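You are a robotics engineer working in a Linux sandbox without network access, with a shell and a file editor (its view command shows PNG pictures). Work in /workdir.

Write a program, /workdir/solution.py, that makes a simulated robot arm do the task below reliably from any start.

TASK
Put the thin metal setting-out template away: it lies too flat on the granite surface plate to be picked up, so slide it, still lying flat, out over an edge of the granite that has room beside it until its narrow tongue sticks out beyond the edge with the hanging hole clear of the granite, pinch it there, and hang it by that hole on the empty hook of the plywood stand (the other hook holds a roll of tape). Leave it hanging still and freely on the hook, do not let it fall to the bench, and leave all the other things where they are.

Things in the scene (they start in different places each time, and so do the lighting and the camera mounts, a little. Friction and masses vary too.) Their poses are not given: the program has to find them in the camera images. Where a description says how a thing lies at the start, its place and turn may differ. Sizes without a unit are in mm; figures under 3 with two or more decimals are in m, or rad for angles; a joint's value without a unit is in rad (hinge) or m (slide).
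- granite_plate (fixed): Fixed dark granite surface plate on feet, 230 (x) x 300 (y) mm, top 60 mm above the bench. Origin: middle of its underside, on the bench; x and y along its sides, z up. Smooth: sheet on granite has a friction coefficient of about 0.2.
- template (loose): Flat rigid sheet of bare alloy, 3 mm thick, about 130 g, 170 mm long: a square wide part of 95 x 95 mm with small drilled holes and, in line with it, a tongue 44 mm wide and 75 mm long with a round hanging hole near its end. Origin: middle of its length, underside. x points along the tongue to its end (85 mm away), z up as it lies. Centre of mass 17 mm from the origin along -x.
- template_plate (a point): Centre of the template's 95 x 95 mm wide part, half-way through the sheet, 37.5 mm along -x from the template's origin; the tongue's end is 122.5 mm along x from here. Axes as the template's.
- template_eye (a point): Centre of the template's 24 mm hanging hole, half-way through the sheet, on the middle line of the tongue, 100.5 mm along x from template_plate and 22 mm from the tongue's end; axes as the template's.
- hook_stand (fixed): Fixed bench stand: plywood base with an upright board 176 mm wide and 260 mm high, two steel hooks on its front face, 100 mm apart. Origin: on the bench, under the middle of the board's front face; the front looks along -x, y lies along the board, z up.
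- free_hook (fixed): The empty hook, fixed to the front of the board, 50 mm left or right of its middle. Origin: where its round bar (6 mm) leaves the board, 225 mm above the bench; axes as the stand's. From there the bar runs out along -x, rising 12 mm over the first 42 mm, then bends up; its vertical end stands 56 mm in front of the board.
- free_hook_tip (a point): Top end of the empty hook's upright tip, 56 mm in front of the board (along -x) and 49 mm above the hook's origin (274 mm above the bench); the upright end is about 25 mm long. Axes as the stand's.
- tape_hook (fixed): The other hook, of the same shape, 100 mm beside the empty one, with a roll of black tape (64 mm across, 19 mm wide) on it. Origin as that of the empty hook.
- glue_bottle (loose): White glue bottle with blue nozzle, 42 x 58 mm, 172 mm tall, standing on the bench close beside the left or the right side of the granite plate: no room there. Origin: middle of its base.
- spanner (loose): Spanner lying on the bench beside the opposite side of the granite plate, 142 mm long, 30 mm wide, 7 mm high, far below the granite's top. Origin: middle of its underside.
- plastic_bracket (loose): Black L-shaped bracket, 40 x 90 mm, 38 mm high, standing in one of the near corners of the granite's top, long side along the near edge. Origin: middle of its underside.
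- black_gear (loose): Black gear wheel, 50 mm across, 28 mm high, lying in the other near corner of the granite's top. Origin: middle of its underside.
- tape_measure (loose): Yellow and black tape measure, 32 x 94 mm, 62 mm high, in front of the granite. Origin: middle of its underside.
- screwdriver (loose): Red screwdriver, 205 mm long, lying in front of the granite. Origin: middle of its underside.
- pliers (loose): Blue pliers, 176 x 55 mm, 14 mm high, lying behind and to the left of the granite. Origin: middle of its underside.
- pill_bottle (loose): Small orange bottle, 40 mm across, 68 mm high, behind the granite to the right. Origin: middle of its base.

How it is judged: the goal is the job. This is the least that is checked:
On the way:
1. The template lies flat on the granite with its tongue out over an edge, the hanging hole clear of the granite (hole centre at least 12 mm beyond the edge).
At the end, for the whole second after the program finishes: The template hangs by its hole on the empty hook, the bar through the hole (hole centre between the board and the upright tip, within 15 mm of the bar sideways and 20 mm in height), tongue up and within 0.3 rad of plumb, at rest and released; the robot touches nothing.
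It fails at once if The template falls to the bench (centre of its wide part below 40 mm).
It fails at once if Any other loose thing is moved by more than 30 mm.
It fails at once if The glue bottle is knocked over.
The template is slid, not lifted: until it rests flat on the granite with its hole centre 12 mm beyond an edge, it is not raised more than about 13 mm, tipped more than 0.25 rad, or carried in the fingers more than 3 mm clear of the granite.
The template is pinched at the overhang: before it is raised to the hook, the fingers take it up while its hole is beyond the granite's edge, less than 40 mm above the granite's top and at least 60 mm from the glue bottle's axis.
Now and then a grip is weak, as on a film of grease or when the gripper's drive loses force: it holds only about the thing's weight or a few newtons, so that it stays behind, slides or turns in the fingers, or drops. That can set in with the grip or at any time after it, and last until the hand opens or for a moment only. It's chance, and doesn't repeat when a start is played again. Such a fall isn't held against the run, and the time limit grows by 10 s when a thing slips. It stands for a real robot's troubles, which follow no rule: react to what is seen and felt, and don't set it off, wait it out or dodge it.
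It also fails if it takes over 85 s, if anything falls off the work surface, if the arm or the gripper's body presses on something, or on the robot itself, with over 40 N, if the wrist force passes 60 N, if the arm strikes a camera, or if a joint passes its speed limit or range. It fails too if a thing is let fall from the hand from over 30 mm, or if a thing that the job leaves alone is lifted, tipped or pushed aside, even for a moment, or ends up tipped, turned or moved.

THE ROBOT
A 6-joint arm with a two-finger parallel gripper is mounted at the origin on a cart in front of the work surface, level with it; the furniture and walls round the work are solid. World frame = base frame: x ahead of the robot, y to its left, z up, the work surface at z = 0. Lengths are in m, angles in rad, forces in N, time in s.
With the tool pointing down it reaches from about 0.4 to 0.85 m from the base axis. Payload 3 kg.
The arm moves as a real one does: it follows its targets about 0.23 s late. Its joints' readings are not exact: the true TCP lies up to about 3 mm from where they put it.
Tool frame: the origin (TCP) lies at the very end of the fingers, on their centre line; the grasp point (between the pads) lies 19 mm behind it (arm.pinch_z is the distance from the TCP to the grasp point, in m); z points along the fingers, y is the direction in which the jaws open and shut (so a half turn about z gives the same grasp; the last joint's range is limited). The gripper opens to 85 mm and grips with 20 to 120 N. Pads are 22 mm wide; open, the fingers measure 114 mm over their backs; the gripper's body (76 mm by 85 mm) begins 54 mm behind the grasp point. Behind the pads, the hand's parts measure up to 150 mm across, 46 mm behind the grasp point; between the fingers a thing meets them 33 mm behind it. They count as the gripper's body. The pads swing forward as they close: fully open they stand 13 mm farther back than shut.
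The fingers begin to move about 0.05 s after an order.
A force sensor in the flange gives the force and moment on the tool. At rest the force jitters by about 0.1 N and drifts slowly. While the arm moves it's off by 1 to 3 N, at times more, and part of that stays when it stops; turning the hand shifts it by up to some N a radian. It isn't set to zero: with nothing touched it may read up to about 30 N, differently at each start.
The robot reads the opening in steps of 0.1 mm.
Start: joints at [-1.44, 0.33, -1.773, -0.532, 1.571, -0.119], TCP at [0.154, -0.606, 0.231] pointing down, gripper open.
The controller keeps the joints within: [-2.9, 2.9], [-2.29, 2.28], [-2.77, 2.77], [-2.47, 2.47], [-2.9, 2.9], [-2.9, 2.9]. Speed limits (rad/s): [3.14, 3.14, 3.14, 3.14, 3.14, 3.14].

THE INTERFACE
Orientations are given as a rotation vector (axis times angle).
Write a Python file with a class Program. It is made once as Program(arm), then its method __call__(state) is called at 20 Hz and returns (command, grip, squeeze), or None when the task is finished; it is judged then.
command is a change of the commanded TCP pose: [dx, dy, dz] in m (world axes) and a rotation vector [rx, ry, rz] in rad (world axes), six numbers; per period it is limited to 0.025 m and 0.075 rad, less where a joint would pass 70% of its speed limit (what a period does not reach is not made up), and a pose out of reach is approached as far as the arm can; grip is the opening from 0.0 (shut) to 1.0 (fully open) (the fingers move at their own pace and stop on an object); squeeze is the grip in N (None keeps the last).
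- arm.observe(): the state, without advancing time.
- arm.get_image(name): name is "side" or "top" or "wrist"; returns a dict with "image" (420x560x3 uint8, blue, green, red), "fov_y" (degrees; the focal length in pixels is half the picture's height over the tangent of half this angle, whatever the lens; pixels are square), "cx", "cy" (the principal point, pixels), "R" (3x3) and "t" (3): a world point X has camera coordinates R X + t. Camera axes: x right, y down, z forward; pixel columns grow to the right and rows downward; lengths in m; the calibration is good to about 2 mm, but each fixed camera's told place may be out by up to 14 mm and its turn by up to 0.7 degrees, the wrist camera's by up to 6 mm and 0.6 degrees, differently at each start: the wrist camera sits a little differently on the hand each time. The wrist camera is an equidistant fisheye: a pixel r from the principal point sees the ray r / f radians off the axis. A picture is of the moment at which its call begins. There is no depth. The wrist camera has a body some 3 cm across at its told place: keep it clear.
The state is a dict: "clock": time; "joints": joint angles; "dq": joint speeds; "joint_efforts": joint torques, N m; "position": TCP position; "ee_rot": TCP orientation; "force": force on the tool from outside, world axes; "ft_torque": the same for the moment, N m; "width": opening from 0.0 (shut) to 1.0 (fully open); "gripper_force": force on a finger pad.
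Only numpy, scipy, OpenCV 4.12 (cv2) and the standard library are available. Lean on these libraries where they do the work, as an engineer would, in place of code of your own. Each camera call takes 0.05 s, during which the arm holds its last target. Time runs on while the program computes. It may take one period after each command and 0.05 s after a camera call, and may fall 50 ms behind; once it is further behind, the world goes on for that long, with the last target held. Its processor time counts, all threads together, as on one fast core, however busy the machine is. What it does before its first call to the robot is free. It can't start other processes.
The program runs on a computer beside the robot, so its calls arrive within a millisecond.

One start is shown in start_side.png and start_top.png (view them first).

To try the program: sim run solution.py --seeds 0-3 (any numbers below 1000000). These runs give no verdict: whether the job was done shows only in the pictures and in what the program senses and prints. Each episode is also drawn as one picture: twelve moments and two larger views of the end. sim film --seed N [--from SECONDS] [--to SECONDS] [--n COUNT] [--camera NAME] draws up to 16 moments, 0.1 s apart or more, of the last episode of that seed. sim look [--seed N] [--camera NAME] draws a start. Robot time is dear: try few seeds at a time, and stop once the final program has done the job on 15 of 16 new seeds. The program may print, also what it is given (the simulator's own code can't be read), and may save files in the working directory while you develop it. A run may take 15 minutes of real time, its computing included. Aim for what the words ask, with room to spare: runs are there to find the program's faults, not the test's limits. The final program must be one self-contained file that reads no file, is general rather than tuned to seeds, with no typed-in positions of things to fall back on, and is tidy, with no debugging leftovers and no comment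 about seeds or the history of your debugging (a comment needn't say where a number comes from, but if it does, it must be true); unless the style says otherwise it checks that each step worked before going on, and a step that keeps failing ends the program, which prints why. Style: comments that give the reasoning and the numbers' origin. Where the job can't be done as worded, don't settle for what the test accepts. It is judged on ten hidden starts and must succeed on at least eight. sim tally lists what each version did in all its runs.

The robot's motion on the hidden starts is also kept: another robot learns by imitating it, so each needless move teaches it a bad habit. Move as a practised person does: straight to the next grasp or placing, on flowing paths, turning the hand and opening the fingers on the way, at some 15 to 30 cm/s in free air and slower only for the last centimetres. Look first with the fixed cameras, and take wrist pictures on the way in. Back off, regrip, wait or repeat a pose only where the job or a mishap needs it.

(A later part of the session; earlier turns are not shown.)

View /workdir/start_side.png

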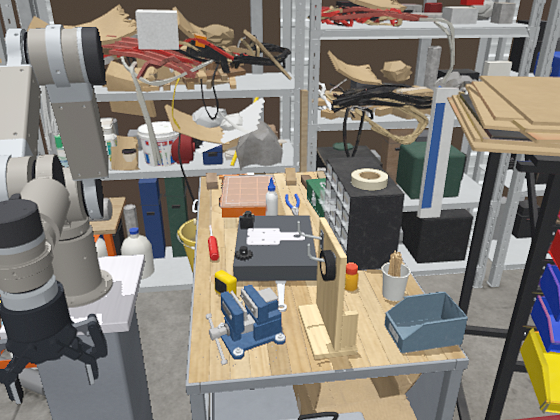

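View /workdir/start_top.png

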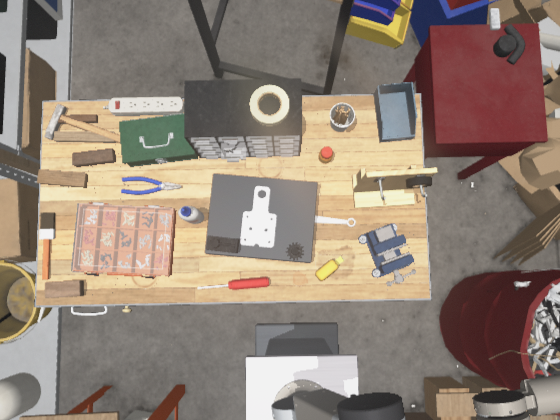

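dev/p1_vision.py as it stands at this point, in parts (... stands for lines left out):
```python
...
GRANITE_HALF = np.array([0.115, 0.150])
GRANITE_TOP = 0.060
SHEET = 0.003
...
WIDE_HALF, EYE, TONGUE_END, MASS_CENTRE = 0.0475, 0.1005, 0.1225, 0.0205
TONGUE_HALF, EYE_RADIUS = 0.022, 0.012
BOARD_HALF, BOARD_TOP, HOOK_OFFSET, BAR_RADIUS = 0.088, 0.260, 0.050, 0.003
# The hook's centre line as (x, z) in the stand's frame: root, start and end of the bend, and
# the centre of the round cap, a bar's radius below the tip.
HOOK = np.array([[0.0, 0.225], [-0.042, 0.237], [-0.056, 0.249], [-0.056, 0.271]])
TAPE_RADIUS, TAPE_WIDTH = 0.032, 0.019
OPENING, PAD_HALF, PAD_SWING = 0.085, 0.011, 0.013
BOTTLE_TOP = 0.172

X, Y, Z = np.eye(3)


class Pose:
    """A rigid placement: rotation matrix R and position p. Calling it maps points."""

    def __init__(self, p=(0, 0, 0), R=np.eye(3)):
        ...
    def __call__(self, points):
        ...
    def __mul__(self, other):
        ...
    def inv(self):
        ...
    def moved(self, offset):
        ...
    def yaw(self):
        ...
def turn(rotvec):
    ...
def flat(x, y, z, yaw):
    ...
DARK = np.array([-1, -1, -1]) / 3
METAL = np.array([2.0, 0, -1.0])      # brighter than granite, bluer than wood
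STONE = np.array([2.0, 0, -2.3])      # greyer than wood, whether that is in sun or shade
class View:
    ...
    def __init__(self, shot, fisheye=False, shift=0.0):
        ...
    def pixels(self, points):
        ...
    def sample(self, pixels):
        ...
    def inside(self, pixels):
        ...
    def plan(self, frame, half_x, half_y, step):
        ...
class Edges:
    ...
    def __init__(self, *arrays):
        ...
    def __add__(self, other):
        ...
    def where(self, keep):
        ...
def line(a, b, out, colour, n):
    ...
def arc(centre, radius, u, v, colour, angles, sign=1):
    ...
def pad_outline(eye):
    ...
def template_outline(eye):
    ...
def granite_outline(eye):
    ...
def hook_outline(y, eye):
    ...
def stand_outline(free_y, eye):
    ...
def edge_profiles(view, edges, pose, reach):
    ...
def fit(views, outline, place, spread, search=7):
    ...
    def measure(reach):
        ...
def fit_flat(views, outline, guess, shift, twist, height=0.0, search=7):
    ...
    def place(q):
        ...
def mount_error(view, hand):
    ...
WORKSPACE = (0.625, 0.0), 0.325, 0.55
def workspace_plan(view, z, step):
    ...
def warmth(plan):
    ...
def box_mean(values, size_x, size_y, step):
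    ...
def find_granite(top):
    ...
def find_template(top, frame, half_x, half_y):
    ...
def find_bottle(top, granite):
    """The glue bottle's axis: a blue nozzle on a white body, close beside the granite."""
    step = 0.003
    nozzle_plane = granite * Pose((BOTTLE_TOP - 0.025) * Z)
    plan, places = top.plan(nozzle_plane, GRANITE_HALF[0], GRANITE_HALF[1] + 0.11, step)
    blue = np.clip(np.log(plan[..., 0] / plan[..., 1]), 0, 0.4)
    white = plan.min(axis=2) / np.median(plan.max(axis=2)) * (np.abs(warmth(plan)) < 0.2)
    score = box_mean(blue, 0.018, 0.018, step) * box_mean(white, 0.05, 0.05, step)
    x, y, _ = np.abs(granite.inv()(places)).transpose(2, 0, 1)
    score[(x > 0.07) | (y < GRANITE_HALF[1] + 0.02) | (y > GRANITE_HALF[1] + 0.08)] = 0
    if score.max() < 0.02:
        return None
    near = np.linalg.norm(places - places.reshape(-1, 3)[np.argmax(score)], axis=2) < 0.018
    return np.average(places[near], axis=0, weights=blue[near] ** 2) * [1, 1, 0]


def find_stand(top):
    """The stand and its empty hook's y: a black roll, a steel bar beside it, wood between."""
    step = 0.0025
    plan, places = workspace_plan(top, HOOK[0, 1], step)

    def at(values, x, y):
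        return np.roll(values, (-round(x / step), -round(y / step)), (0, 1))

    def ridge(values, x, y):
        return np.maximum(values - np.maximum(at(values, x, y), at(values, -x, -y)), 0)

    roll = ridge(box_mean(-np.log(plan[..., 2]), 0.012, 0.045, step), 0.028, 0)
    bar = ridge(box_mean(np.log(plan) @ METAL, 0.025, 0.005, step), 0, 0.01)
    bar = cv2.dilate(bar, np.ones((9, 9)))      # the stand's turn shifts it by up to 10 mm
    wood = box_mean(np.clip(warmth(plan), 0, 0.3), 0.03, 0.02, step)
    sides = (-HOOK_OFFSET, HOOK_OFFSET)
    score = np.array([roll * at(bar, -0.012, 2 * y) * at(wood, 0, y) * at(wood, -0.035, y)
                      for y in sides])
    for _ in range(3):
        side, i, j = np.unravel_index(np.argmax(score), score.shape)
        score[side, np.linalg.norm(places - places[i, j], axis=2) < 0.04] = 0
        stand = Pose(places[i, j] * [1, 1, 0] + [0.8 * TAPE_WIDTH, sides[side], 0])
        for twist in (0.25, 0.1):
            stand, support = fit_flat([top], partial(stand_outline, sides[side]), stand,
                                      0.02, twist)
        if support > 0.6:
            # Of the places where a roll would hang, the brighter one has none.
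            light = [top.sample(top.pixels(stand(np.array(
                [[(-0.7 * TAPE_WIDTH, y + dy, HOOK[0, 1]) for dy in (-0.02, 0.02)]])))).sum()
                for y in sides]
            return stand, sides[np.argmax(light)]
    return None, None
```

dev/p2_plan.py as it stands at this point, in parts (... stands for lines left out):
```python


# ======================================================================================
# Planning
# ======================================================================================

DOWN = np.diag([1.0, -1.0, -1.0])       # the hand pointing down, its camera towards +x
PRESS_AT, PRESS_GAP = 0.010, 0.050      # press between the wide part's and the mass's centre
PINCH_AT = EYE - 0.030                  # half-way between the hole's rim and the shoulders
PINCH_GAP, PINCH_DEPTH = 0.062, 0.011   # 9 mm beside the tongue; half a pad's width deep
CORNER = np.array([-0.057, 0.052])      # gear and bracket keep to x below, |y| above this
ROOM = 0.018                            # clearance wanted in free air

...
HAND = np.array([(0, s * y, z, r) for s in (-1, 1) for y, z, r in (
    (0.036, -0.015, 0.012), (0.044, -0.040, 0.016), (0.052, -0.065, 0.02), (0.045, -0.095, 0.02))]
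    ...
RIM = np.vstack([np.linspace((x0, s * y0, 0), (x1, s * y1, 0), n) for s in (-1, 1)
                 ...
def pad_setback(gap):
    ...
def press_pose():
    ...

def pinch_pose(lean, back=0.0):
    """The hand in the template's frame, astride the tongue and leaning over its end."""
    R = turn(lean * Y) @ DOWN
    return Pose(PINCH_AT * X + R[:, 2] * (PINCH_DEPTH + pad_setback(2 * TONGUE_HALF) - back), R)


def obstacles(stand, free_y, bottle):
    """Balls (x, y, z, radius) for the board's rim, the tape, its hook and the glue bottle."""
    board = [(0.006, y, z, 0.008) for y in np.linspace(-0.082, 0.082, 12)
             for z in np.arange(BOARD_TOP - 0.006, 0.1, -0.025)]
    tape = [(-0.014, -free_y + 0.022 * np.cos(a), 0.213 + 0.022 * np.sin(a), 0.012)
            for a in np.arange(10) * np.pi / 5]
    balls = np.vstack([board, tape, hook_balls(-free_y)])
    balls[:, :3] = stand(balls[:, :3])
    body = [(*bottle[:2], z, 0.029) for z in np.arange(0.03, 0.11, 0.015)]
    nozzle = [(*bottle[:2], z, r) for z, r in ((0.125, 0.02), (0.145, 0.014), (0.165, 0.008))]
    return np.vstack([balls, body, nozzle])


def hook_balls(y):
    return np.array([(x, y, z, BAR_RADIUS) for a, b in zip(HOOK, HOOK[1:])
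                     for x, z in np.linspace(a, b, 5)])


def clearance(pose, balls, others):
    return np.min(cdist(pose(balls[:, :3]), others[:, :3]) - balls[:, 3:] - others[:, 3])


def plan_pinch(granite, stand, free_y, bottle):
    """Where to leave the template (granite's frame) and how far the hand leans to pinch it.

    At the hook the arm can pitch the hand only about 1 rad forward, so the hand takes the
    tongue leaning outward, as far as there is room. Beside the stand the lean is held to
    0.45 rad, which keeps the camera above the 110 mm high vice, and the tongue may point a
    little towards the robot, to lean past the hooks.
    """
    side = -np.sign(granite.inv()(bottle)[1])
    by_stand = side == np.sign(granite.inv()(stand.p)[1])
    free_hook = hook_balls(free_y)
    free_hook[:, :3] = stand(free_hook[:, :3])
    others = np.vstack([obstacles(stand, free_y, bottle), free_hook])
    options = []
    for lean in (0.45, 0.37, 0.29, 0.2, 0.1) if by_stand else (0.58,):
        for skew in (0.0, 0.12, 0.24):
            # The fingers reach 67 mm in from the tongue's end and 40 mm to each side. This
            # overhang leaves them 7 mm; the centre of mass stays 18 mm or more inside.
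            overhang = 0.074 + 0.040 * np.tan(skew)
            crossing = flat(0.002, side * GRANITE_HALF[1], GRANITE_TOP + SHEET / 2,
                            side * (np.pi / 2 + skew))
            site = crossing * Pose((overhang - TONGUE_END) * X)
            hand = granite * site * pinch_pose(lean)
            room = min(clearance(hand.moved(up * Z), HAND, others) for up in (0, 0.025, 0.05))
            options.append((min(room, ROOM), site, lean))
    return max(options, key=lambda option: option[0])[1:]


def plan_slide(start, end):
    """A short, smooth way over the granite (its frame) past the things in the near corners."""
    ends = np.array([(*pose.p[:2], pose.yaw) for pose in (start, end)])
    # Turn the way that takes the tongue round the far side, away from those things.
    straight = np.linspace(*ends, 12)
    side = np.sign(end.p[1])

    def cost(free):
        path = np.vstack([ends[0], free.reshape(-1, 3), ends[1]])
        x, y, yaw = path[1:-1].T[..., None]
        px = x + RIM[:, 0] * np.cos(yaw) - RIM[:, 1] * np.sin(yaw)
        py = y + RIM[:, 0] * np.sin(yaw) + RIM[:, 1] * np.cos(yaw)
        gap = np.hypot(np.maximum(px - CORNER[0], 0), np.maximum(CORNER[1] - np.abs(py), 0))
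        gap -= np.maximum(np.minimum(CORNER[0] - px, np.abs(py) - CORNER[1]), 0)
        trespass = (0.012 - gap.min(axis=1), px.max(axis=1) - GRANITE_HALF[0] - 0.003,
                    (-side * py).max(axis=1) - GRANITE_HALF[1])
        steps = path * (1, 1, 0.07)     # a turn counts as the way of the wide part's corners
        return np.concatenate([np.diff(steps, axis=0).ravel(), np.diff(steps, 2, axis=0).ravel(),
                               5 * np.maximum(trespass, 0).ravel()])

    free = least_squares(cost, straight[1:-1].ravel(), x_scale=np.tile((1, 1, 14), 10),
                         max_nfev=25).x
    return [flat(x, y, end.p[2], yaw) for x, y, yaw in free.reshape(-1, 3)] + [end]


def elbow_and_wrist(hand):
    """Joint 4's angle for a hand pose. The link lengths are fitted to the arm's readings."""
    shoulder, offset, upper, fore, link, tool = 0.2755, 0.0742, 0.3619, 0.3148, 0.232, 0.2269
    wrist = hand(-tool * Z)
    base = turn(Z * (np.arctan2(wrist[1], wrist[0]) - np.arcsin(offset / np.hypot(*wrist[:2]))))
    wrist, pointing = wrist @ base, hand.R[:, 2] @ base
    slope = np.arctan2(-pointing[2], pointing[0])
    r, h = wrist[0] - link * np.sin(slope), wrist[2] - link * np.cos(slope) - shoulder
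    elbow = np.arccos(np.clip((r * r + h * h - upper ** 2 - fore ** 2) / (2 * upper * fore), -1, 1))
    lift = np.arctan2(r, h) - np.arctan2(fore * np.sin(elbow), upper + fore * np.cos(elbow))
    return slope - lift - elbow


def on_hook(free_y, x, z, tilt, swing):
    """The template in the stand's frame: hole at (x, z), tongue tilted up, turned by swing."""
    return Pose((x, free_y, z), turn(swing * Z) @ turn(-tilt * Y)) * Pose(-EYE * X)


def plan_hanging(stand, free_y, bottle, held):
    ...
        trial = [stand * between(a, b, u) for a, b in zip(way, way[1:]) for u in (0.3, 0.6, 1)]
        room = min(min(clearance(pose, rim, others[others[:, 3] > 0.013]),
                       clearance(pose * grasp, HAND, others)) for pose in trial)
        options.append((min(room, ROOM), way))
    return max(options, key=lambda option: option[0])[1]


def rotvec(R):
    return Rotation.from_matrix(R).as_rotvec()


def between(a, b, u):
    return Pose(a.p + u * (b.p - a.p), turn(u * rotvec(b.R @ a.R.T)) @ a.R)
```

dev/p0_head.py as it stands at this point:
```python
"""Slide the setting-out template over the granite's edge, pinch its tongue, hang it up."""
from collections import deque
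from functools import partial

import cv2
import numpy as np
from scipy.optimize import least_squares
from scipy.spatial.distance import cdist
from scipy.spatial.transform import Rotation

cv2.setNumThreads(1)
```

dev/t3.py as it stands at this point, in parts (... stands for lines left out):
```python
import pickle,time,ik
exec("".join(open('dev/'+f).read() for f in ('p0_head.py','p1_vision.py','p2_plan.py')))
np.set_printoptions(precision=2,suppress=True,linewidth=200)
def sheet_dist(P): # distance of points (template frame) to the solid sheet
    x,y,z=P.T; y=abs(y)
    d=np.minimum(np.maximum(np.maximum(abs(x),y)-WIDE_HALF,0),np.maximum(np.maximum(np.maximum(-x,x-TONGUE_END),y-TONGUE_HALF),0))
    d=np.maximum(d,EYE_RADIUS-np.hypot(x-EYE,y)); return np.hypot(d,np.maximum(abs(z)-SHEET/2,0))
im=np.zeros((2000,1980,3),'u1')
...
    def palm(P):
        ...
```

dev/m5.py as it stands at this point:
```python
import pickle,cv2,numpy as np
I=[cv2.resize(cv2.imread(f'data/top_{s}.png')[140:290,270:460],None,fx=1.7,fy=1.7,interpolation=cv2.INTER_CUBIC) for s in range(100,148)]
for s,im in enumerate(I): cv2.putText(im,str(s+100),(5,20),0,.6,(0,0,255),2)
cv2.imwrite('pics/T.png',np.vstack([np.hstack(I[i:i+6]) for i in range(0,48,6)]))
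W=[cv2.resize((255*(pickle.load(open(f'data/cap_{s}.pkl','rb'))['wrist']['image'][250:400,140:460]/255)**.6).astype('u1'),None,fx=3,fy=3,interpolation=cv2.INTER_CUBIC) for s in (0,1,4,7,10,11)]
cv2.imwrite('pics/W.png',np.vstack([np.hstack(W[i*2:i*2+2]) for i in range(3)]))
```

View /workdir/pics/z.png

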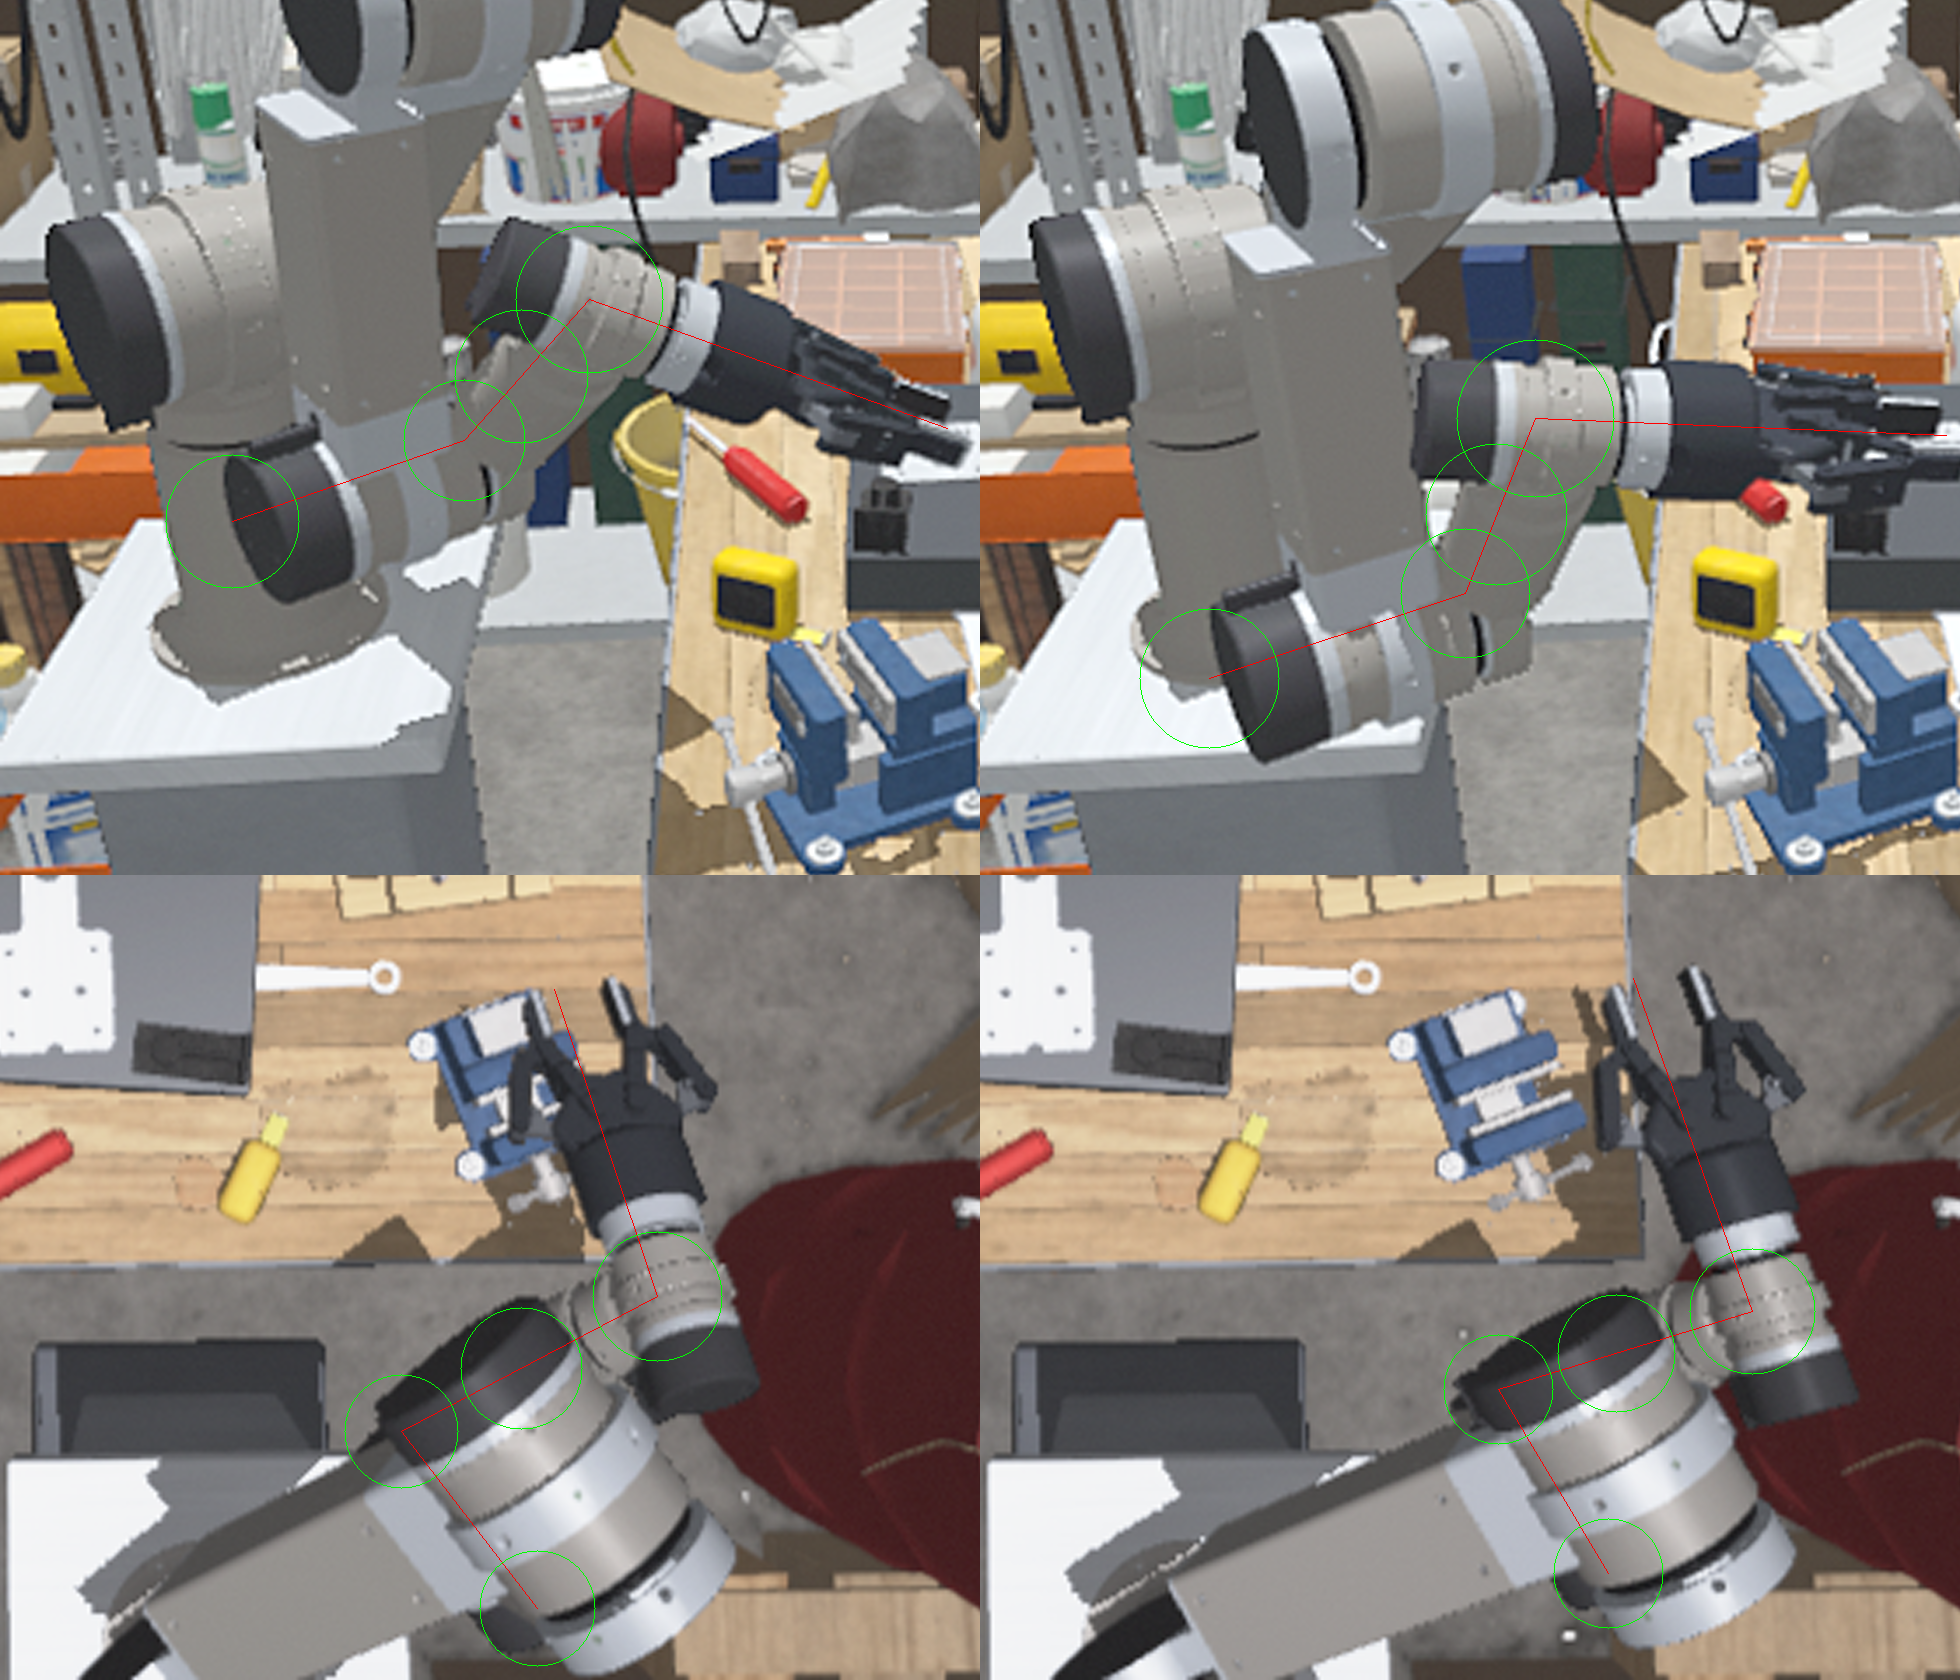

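```bash
cd /workdir; cat >> dev/p1_vision.py <<'E'


def find_vice(top):
    """Points on top of the big blue things on the bench, as if all were as high as the vice."""
    step = 0.004
    plan, places = workspace_plan(top, VICE_TOP, step)
    blue = (box_mean(warmth(plan), 0.008, 0.008, step) < -0.15).astype(np.uint8)
    blue = cv2.morphologyEx(blue, cv2.MORPH_CLOSE, np.ones((9, 9)))     # fill in its steel jaws
    blue = cv2.morphologyEx(blue, cv2.MORPH_OPEN, np.ones((13, 13)))    # drop nozzle and pliers
    return places[::2, ::2][blue[::2, ::2] > 0]
E
python3 - <<'E'
s=open('dev/p1_vision.py').read()
s=s.replace("BOTTLE_TOP = 0.172\n","BOTTLE_TOP = 0.172\nVICE_TOP = 0.110    # the bench vice is not in the description: triangulated from wrist pictures\n")
open('dev/p1_vision.py','w').write(s)
s=open('dev/p2_plan.py').read()
a=s.index('def obstacles'); b=s.index('def plan_slide')
s=s[:a]+'''def hook_balls(y):
    return np.array([(x, y, z, BAR_RADIUS) for a, b in zip(HOOK, HOOK[1:])
                     for x, z in np.linspace(a, b, 5)])


def placed(pose, balls):
    return np.c_[pose(balls[:, :3]), balls[:, 3]]


def clearance(balls, others):
    gaps = cdist(balls[:, :3], others[:, :3]) - balls[:, 3:] - others[:, 3]
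    return gaps.min(initial=np.inf)


class Scene:
    """The things that stay where they are, as first seen by the top camera."""

    def __init__(self, top):
        self.granite = need(find_granite(top), "the granite plate is not to be seen")
        self.bottle = need(find_bottle(top, self.granite), "the glue bottle is not to be seen")
        self.stand, self.free_y = need(find_stand(top), "the hook stand is not to be seen")
        self.vice = find_vice(top)
        self.top_error = Pose()

    def correct(self, granite):
        """Move everything with the granite as the wrist camera sees it: they share one error."""
        shift = granite * self.granite.inv()
        self.granite, self.stand = granite, shift * self.stand
        self.bottle, self.vice = shift(self.bottle), shift(self.vice)
        self.top_error = shift * self.top_error

    def stand_balls(self):
        """The board, the roll of tape and its hook."""
        board = [(0.006, y, z, 0.008) for y in np.linspace(-0.082, 0.082, 12)
                 for z in np.arange(BOARD_TOP - 0.006, 0.1, -0.025)]
        tape = [(-0.014, -self.free_y + 0.022 * np.cos(a), 0.213 + 0.022 * np.sin(a), 0.011)
                for a in np.arange(10) * np.pi / 5]
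        return placed(self.stand, np.vstack([board, tape, hook_balls(-self.free_y)]))

    def bottle_balls(self):
        body = [(z, 0.029) for z in np.arange(0.025, 0.11, 0.015)]
        nozzle = [(0.125, 0.018), (0.145, 0.014), (0.165, 0.008)]
        return np.array([(*self.bottle[:2], z, r) for z, r in body + nozzle])

    def vice_balls(self):
        return np.c_[self.vice, np.zeros(len(self.vice))]


def plan_pinch(scene):
    """Where to leave the template (granite's frame) and how far the hand leans to pinch it.

    At the hook the arm can pitch the hand only about 1 rad forward, so the hand takes the
    tongue leaning outward, as far as there is room. Beside the stand the tongue may point a
    little towards the robot, so that the hand leans past the hooks.
    """
    side = -np.sign(scene.granite.inv()(scene.bottle)[1])
    others = np.vstack([scene.stand_balls(), scene.vice_balls(),
                        placed(scene.stand, hook_balls(scene.free_y))])
    options = []
    for lean in np.arange(0.58, 0.05, -0.04):
        for skew in (0.0, 0.08, 0.16, 0.24):
            # The fingers reach 67 mm in from the tongue's end and 40 mm to each side. This
            # overhang leaves them 7 mm; the centre of mass stays 18 mm or more inside.
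            overhang = 0.074 + 0.040 * np.tan(skew)
            crossing = flat(0.002, side * GRANITE_HALF[1], GRANITE_TOP + SHEET / 2,
                            side * (np.pi / 2 + skew))
            site = crossing * Pose((overhang - TONGUE_END) * X)
            hand = scene.granite * site * pinch_pose(lean)
            room = min(clearance(placed(hand.moved(up * Z), HAND), others) for up in (0, 0.03))
            if room > ROOM:
                return site, lean
            options.append((room, site, lean))
    return max(options, key=lambda option: option[0])[1:]


'''+s[b:]
a=s.index('def elbow_and_wrist'); b=s.index('def rotvec')
s=s[:a]+'''def posture(hand):
    """The joint angles for a hand pose, and the link from joint 4 to the wrist as balls.

    The link lengths are fitted to the arm's own joint and TCP readings.
    """
    shoulder, offset, upper, fore, link, tool = 0.2755, 0.0742, 0.3619, 0.3148, 0.232, 0.2269
    wrist = hand(-tool * Z)
    q1 = np.arctan2(wrist[1], wrist[0]) - np.arcsin(offset / np.hypot(*wrist[:2]))
    base = turn(q1 * Z)
    pointing = hand.R[:, 2] @ base
    slope, q5 = np.arctan2(-pointing[2], pointing[0]), np.arccos(-pointing[1])
    last = base @ turn(slope * Y) @ turn(q5 * Z)
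    joint4 = wrist - link * last[:, 2]
    r, _, h = joint4 @ base - shoulder * Z
    bend = np.arccos(np.clip((r * r + h * h - upper ** 2 - fore ** 2) / (2 * upper * fore), -1, 1))
    q2 = np.arctan2(r, h) - np.arctan2(fore * np.sin(bend), upper + fore * np.cos(bend))
    q6 = np.arctan2(-hand.R[:, 0] @ last[:, 0], hand.R[:, 0] @ last[:, 2])
    return (np.array([q1, q2, -bend, slope - q2 - bend, q5, q6]),
            np.linspace((*joint4, 0.055), (*wrist, 0.04), 6))


def plan_hanging(scene, held):
    """The template's way down the hook (stand's frame), from above the tip to hanging.

    The hole follows the bar, and the sheet stays roughly square to it: fairly flat on the
    upright, plumb at the end. If the glue bottle is in the wide part's way, the sheet
    comes in turned and swung aside, and straightens last.
    """
    def on_hook(x, z, tilt, yaw, aside=0.0):
        R = turn(-aside * X) @ turn(yaw * Z) @ turn(-tilt * Y)
        return Pose((x, scene.free_y, z), R) * Pose(-EYE * X)

    (tip_x, tip_z), rest_x = HOOK[3], -0.032
    rest_z = np.interp(-rest_x, -HOOK[:2, 0], HOOK[:2, 1]) - (EYE_RADIUS - BAR_RADIUS) + 0.002
    grasp, vice, bottle = held.inv(), scene.vice_balls(), scene.bottle_balls()

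    # As near plumb as joint 4's range and the vice allow; a slight turn eases that joint.
    for tilt, last_yaw in product(np.arange(np.pi / 2, 0.9, -0.04), (0, 0.2)):
        last = on_hook(rest_x, rest_z, tilt, last_yaw)
        joints, link = posture(scene.stand * last * grasp)
        if joints[3] > -2.40 and clearance(link, vice) > ROOM:
            break

    rim = np.c_[RIM, np.zeros(len(RIM))]
    others = np.vstack([scene.stand_balls(), bottle])
    options = []
    for aside, yaw in ((0, 0), (0, 0.2), (0.1, 0.2), (0.1, 0.35), (0.2, 0.35), (0.3, 0.35),
                       (0.3, 0.5), (0.4, 0.5)):
        yaw = max(yaw, last_yaw)
        way = [on_hook(tip_x, tip_z + 0.018, 0.5, yaw),
               on_hook(tip_x, tip_z - 0.008, 0.5, yaw),
               on_hook(*HOOK[2] + (0.001, 0), 0.68, yaw, aside / 2),
               on_hook(*HOOK[1] + (0, 0.001), 0.98, yaw, aside),
               on_hook(rest_x - 0.002, rest_z + 0.007, min(1.35, tilt), (yaw + last_yaw) / 2, aside),
               last]
        trial = [scene.stand * between(a, b, u) for a, b in pairwise(way) for u in (0.3, 0.6, 1)]
        room = min(min(clearance(placed(pose, rim), bottle),
                       clearance(placed(pose * grasp, HAND), others) + 0.006) for pose in trial)
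        if room > ROOM:
            return way
        options.append((room, way))
    return max(options, key=lambda option: option[0])[1]
'''
open('dev/p2_plan.py','w').write(s)
s=open('dev/p1_vision.py').read()
s=s.replace('''

# ======================================================================================
# Vision''','''

def rotvec(R):
    return Rotation.from_matrix(R).as_rotvec()


def between(a, b, u):
    return Pose(a.p + u * (b.p - a.p), turn(u * rotvec(b.R @ a.R.T)) @ a.R)


class Failure(Exception):
    """The job cannot go on."""


def need(result, otherwise):
    if result is None:
        raise Failure(otherwise)
    return result


# ======================================================================================
# Vision''').replace("    return None, None\n","    return None\n")
open('dev/p1_vision.py','w').write(s)
s=open('dev/p0_head.py').read().replace("import partial\n","import partial\nfrom itertools import pairwise, product\n")
open('dev/p0_head.py','w').write(s)
E
cat > dev/t3.py <<'E'
import pickle,time,ik
exec("".join(open('dev/'+f).read() for f in ('p0_head.py','p1_vision.py','p2_plan.py')))
np.set_printoptions(precision=2,suppress=True,linewidth=200)
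def sheet_dist(P):
    x,y,z=P.T; y=abs(y)
    d=np.minimum(np.maximum(np.maximum(abs(x),y)-WIDE_HALF,0),np.maximum(np.maximum(np.maximum(-x,x-TONGUE_END),y-TONGUE_HALF),0))
    d=np.maximum(d,EYE_RADIUS-np.hypot(x-EYE,y)); return np.hypot(d,np.maximum(abs(z)-SHEET/2,0))
caps=[pickle.load(open(f'data/cap_{s}.pkl','rb'))['top'] for s in range(12)]
Rm=Rotation.from_matrix([c['R'] for c in caps]).mean().as_matrix(); em=np.mean([-c['R'].T@c['t'] for c in caps],0)
shots=[(s,caps[s]) for s in range(12)]+[(s,dict(caps[0],R=Rm,t=-Rm@em,image=cv2.imread(f'data/top_{s}.png'))) for s in range(100,148)]
if __name__=='__main__':
  I=[]
  for s,c in shots:
    v=View(c); sc=Scene(v); G,S,fy=sc.granite,sc.stand,sc.free_y; t0=time.time()
    site,lean=plan_pinch(sc); t1=time.time()
    held=pinch_pose(lean).inv(); way=plan_hanging(sc,held); t3=time.time()
    O=sc.stand_balls(); hb=np.array([(x,fy,z) for a,b in zip(HOOK,HOOK[1:]) for x,z in np.linspace(a,b,40)])
    O2=np.vstack([O,np.c_[S(hb),np.full(len(hb),.003)]])
    tr=[between(a*Pose(EYE*X),b*Pose(EYE*X),u)*Pose(-EYE*X) for a,b in zip(way,way[1:]) for u in np.linspace(0,1,8)]
    rim=np.c_[RIM,np.zeros(len(RIM))]
    cs=[min(sheet_dist(p.inv()(hb)).min()-.003 for p in tr[k*8:k*8+8]) for k in range(5)]
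    q,link=posture(S*way[-1]*held.inv()); H=placed(G*site*pinch_pose(lean),HAND)
    print(s,'lean %.2f skew %.2f room %3.0f %3.0f|'%(lean,abs(site.yaw)-np.pi/2,1000*clearance(H,O2),1000*clearance(H,sc.vice_balls())),
      'yaw %.2f %.2f aside %.1f off %2.0f bottle %3.0f hand %3.0f tip %2.0f vice %2.0f'%(way[0].yaw,np.arctan2(-way[-1].R[0,1],way[-1].R[1,1]),-way[3].R[2,1],90-np.degrees(np.arcsin(way[-1].R[2,0]-1e-9)),1000*min(clearance(placed(S*p,rim),sc.bottle_balls()) for p in tr),1000*min(clearance(placed(S*p*held.inv(),HAND),np.vstack([O,sc.bottle_balls()])) for p in tr),1000*min(clearance(placed(p*held.inv(),HAND),hook_balls(fy)) for p in tr),1000*clearance(link,sc.vice_balls())),(np.array(cs)*1000).round(0),'%.2f'%min(posture(S*p*held.inv())[0][3] for p in tr),link[0,:3],len(sc.vice))
    im=v.image.copy()
    for u in v.pixels(sc.vice): cv2.circle(im,tuple(np.rint(u).astype(int)),0,(0,0,255))
    I.append(im[70:310,100:440])
  cv2.imwrite('pics/T.png',np.vstack([np.hstack(I[i:i+5]) for i in range(30,60,5)]))
E
OMP_NUM_THREADS=1 python3 dev/t3.py
```

View /workdir/pics/T.png

```text
0 lean 0.58 skew 0.00 room 391 438| yaw 0.20 0.20 aside 0.1 off  0 bottle  26 hand  14 tip  5 vice 77 [7. 6. 6. 8. 1.] -2.30 [ 0.28 -0.14  0.16] 361
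1 lean 0.58 skew 0.00 room  33  68| yaw 0.20 0.20 aside -0.0 off  2 bottle 384 hand  15 tip  5 vice 62 [7. 6. 6. 8. 2.] -2.36 [ 0.33 -0.09  0.15] 327
2 lean 0.58 skew 0.00 room  30  19| yaw 0.20 0.20 aside -0.0 off  2 bottle 495 hand  14 tip  5 vice 24 [7. 6. 6. 8. 2.] -1.93 [ 0.35 -0.23  0.17] 340
3 lean 0.58 skew 0.24 room  25  19| yaw 0.00 -0.00 aside -0.0 off  0 bottle 482 hand  20 tip  5 vice 41 [7. 6. 6. 8. 1.] -2.22 [ 0.32 -0.18  0.15] 342
4 lean 0.58 skew 0.00 room  28  18| yaw 0.20 0.20 aside -0.0 off  5 bottle 372 hand  16 tip  5 vice 95 [7. 6. 6. 8. 2.] -2.38 [ 0.28 -0.09  0.17] 348
5 lean 0.58 skew 0.00 room  23  32| yaw 0.20 0.20 aside -0.0 off  0 bottle 376 hand  14 tip  5 vice 50 [7. 6. 6. 8. 1.] -2.32 [ 0.32 -0.13  0.14] 330
6 lean 0.58 skew 0.00 room 368 434| yaw 0.00 -0.00 aside -0.0 off  0 bottle  73 hand  20 tip  5 vice 21 [7. 6. 6. 8. 1.] -2.18 [ 0.34 -0.2   0.14] 253
7 lean 0.58 skew 0.00 room 408 440| yaw 0.00 -0.00 aside -0.0 off  0 bottle  19 hand  20 tip  5 vice 48 [7. 6. 6. 8. 1.] -2.39 [ 0.31 -0.14  0.14] 347
8 lean 0.58 skew 0.00 room  30  64| yaw 0.20 0.20 aside -0.0 off  2 bottle 491 hand  14 tip  5 vice 19 [7. 6. 6. 8. 2.] -2.03 [ 0.34 -0.2   0.17] 337
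9 lean 0.58 skew 0.08 room  19  54| yaw 0.00 -0.00 aside -0.0 off  0 bottle 434 hand  20 tip  5 vice 30 [7. 6. 6. 8. 1.] -2.27 [ 0.35 -0.15  0.14] 352
10 lean 0.58 skew 0.00 room 415 439| yaw 0.20 0.20 aside -0.0 off  0 bottle  23 hand  14 tip  5 vice 39 [7. 6. 6. 8. 1.] -2.29 [ 0.32 -0.15  0.15] 336
11 lean 0.58 skew 0.00 room  27  48| yaw 0.00 -0.00 aside -0.0 off  0 bottle 423 hand  20 tip  5 vice 32 [7. 6. 6. 8. 1.] -2.40 [ 0.32 -0.13  0.13] 345
100 lean 0.58 skew 0.00 room 367 408| yaw 0.35 0.20 aside 0.3 off  0 bottle  24 hand  14 tip  4 vice 34 [7. 6. 7. 8. 1.] -2.32 [ 0.33 -0.13  0.14] 181
101 lean 0.58 skew 0.00 room 377 408| yaw 0.35 0.20 aside 0.1 off  0 bottle  22 hand  14 tip  5 vice 43 [7. 6. 6. 8. 1.] -2.25 [ 0.3  -0.14  0.16] 350
102 lean 0.58 skew 0.00 room 376 437| yaw 0.35 -0.00 aside 0.2 off  0 bottle  21 hand  19 tip  4 vice 62 [7. 6. 7. 8. 1.] -2.35 [ 0.34 -0.13  0.13] 343
103 lean 0.58 skew 0.00 room  30  70| yaw 0.20 0.20 aside -0.0 off  2 bottle 508 hand  14 tip  5 vice 20 [7. 6. 6. 8. 2.] -2.10 [ 0.32 -0.19  0.17] 321
104 lean 0.58 skew 0.16 room  24  39| yaw 0.20 0.20 aside -0.0 off  2 bottle 478 hand  14 tip  5 vice 27 [7. 6. 6. 8. 2.] -1.95 [ 0.35 -0.22  0.17] 357
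105 lean 0.58 skew 0.00 room 397 440| yaw 0.35 -0.00 aside 0.1 off  0 bottle  23 hand  18 tip  5 vice 43 [7. 6. 6. 8. 1.] -2.31 [ 0.37 -0.13  0.13] 354
106 lean 0.58 skew 0.00 room 384 398| yaw 0.35 0.20 aside 0.1 off  0 bottle  19 hand  14 tip  5 vice 38 [7. 6. 6. 8. 1.] -2.23 [ 0.3  -0.15  0.16] 358
107 lean 0.58 skew 0.24 room  32  50| yaw 0.20 0.20 aside -0.0 off  0 bottle 385 hand  14 tip  5 vice 41 [7. 6. 6. 8. 1.] -2.30 [ 0.33 -0.15  0.14] 321
108 lean 0.58 skew 0.00 room  34  44| yaw 0.20 0.20 aside -0.0 off  0 bottle 396 hand  14 tip  5 vice 47 [7. 6. 6. 8. 1.] -2.26 [ 0.32 -0.14  0.15] 352
109 lean 0.58 skew 0.00 room 425 452| yaw 0.20 0.20 aside -0.0 off  0 bottle 123 hand  13 tip  5 vice 56 [7. 6. 6. 8. 1.] -2.23 [ 0.26 -0.2   0.16] 355
110 lean 0.58 skew 0.00 room 400 432| yaw 0.00 -0.00 aside -0.0 off  0 bottle  98 hand  20 tip  5 vice 31 [7. 6. 6. 8. 1.] -2.39 [ 0.28 -0.18  0.14] 350
111 lean 0.58 skew 0.16 room  29  35| yaw 0.20 0.20 aside -0.0 off  2 bottle 484 hand  14 tip  5 vice 19 [7. 6. 6. 8. 2.] -1.91 [ 0.34 -0.25  0.17] 338
112 lean 0.58 skew 0.08 room  28  39| yaw 0.20 0.20 aside -0.0 off  5 bottle 463 hand  15 tip  5 vice 28 [7. 6. 6. 8. 2.] -1.97 [ 0.34 -0.21  0.18] 345
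113 lean 0.58 skew 0.16 room  25  31| yaw 0.20 0.20 aside -0.0 off  2 bottle 350 hand  15 tip  5 vice 83 [7. 6. 6. 8. 2.] -2.40 [ 0.31 -0.09  0.15] 320
114 lean 0.58 skew 0.00 room  28  55| yaw 0.00 -0.00 aside -0.0 off  0 bottle 434 hand  20 tip  5 vice 41 [7. 6. 6. 8. 1.] -2.37 [ 0.33 -0.13  0.13] 330
115 lean 0.58 skew 0.00 room  34  56| yaw 0.20 0.20 aside -0.0 off  0 bottle 389 hand  14 tip  5 vice 52 [7. 6. 6. 8. 1.] -2.35 [ 0.32 -0.12  0.14] 341
116 lean 0.58 skew 0.08 room  21  67| yaw 0.00 -0.00 aside -0.0 off  2 bottle 398 hand  21 tip  5 vice 32 [7. 6. 6. 8. 2.] -2.40 [ 0.34 -0.11  0.14] 212
117 lean 0.58 skew 0.16 room  28  48| yaw 0.20 0.20 aside -0.0 off  0 bottle 498 hand  13 tip  5 vice 22 [7. 6. 6. 8. 1.] -2.13 [ 0.32 -0.22  0.15] 345
118 lean 0.58 skew 0.00 room 417 483| yaw 0.20 0.20 aside -0.0 off  0 bottle 121 hand  13 tip  5 vice 76 [7. 6. 6. 8. 1.] -2.34 [ 0.26 -0.17  0.16] 331
119 lean 0.50 skew 0.16 room  26  20| yaw 0.20 0.20 aside -0.0 off  0 bottle 413 hand  14 tip  9 vice 52 [7. 6. 6. 8. 1.] -2.39 [ 0.29 -0.13  0.13] 347
120 lean 0.58 skew 0.00 room 410 421| yaw 0.20 -0.00 aside -0.0 off  0 bottle  20 hand  20 tip  5 vice 33 [7. 6. 6. 8. 1.] -2.36 [ 0.33 -0.13  0.13] 351
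121 lean 0.58 skew 0.16 room  22  22| yaw 0.20 0.20 aside -0.0 off  2 bottle 452 hand  14 tip  5 vice 24 [7. 6. 6. 8. 2.] -2.11 [ 0.33 -0.2   0.16] 312
122 lean 0.58 skew 0.00 room 419 443| yaw 0.20 0.20 aside -0.0 off  0 bottle 115 hand  13 tip  5 vice 23 [7. 6. 6. 8. 1.] -2.13 [ 0.34 -0.21  0.15] 215
123 lean 0.58 skew 0.00 room  29  33| yaw 0.20 0.20 aside -0.0 off  2 bottle 484 hand  14 tip  5 vice 21 [7. 6. 6. 8. 2.] -2.05 [ 0.34 -0.2   0.16] 355
124 lean 0.58 skew 0.00 room 398 423| yaw 0.20 0.20 aside -0.0 off  0 bottle 124 hand  13 tip  5 vice 35 [7. 6. 6. 8. 1.] -1.81 [ 0.33 -0.25  0.19] 331
125 lean 0.58 skew 0.24 room  28  25| yaw 0.00 -0.00 aside -0.0 off  0 bottle 515 hand  20 tip  5 vice 41 [7. 6. 6. 8. 1.] -2.15 [ 0.32 -0.21  0.15] 155
126 lean 0.58 skew 0.16 room  35  46| yaw 0.20 0.20 aside -0.0 off  0 bottle 386 hand  14 tip  5 vice 50 [7. 6. 6. 8. 1.] -2.30 [ 0.33 -0.11  0.14] 350
127 lean 0.58 skew 0.24 room  32  63| yaw 0.20 0.20 aside -0.0 off  2 bottle 480 hand  14 tip  5 vice 25 [7. 6. 6. 8. 2.] -2.03 [ 0.34 -0.2   0.17] 326
128 lean 0.58 skew 0.00 room  18  66| yaw 0.00 -0.00 aside -0.0 off  0 bottle 356 hand  20 tip  5 vice 66 [7. 6. 6. 8. 1.] -2.38 [ 0.36 -0.09  0.13] 364
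129 lean 0.58 skew 0.00 room  23  27| yaw 0.20 0.20 aside -0.0 off  0 bottle 379 hand  14 tip  5 vice 36 [7. 6. 6. 8. 1.] -2.33 [ 0.31 -0.14  0.15] 346
130 lean 0.58 skew 0.00 room 411 424| yaw 0.20 -0.00 aside -0.0 off  0 bottle  21 hand  20 tip  5 vice 30 [7. 6. 6. 8. 1.] -2.33 [ 0.35 -0.14  0.13] 342
131 lean 0.58 skew 0.00 room  39  44| yaw 0.20 0.20 aside -0.0 off  0 bottle 379 hand  14 tip  5 vice 55 [7. 6. 6. 8. 1.] -2.27 [ 0.33 -0.12  0.15] 338
132 lean 0.46 skew 0.24 room  22  82| yaw 0.00 -0.00 aside -0.0 off  7 bottle 454 hand  24 tip 11 vice 22 [7. 6. 6. 8. 2.] -2.37 [ 0.33 -0.13  0.13] 350
133 lean 0.58 skew 0.08 room  26  37| yaw 0.00 -0.00 aside -0.0 off  0 bottle 423 hand  20 tip  5 vice 46 [7. 6. 6. 8. 1.] -2.37 [ 0.31 -0.13  0.14] 113
134 lean 0.30 skew 0.24 room  21  47| yaw 0.20 0.20 aside -0.0 off 16 bottle 418 hand  21 tip 20 vice 82 [7. 6. 6. 8. 2.] -2.35 [ 0.27 -0.14  0.16] 343
135 lean 0.58 skew 0.00 room  44  42| yaw 0.00 -0.00 aside -0.0 off  0 bottle 386 hand  20 tip  5 vice 38 [7. 6. 6. 8. 1.] -2.39 [ 0.35 -0.12  0.13] 310
136 lean 0.58 skew 0.00 room 417 446| yaw 0.20 0.20 aside -0.0 off  0 bottle  23 hand  14 tip  5 vice 37 [7. 6. 6. 8. 1.] -2.28 [ 0.32 -0.15  0.14] 329
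137 lean 0.58 skew 0.08 room  21  27| yaw 0.00 -0.00 aside -0.0 off  0 bottle 516 hand  20 tip  5 vice 23 [7. 6. 6. 8. 1.] -2.03 [ 0.34 -0.23  0.16] 341
138 lean 0.58 skew 0.00 room 358 369| yaw 0.50 -0.00 aside 0.3 off  0 bottle  19 hand  17 tip  3 vice 22 [7. 6. 7. 8. 1.] -2.37 [ 0.32 -0.14  0.13] 231
139 lean 0.58 skew 0.00 room  39  48| yaw 0.00 -0.00 aside -0.0 off  0 bottle 448 hand  20 tip  5 vice 33 [7. 6. 6. 8. 1.] -2.36 [ 0.3  -0.15  0.14] 343
140 lean 0.58 skew 0.08 room  23  38| yaw 0.00 -0.00 aside -0.0 off  0 bottle 551 hand  20 tip  5 vice 21 [7. 6. 6. 8. 1.] -2.19 [ 0.32 -0.21  0.15] 497
141 lean 0.58 skew 0.00 room  33  31| yaw 0.20 0.20 aside -0.0 off  0 bottle 492 hand  13 tip  5 vice 28 [7. 6. 6. 8. 1.] -2.18 [ 0.3  -0.19  0.16] 339
142 lean 0.58 skew 0.16 room  26  36| yaw 0.00 -0.00 aside -0.0 off  0 bottle 500 hand  20 tip  5 vice 19 [7. 6. 6. 8. 1.] -2.24 [ 0.31 -0.2   0.15] 216
143 lean 0.46 skew 0.24 room  19  34| yaw 0.20 0.20 aside -0.0 off  2 bottle 339 hand  15 tip 12 vice 21 [7. 6. 6. 8. 2.] -2.40 [ 0.35 -0.14  0.11] 308
144 lean 0.58 skew 0.16 room  20  51| yaw 0.00 -0.00 aside -0.0 off  0 bottle 416 hand  20 tip  5 vice 31 [7. 6. 6. 8. 1.] -2.30 [ 0.34 -0.14  0.14] 208
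145 lean 0.58 skew 0.00 room 391 454| yaw 0.35 0.20 aside 0.2 off  0 bottle  20 hand  14 tip  4 vice 53 [7. 6. 7. 8. 1.] -2.40 [ 0.31 -0.11  0.14] 352
146 lean 0.58 skew 0.00 room 427 457| yaw 0.00 -0.00 aside -0.0 off  0 bottle  37 hand  20 tip  5 vice 50 [7. 6. 6. 8. 1.] -2.33 [ 0.31 -0.14  0.14] 276
147 lean 0.58 skew 0.00 room 441 473| yaw 0.00 -0.00 aside -0.0 off  0 bottle 142 hand  20 tip  5 vice 70 [7. 6. 6. 8. 1.] -2.29 [ 0.26 -0.18  0.16] 336
```

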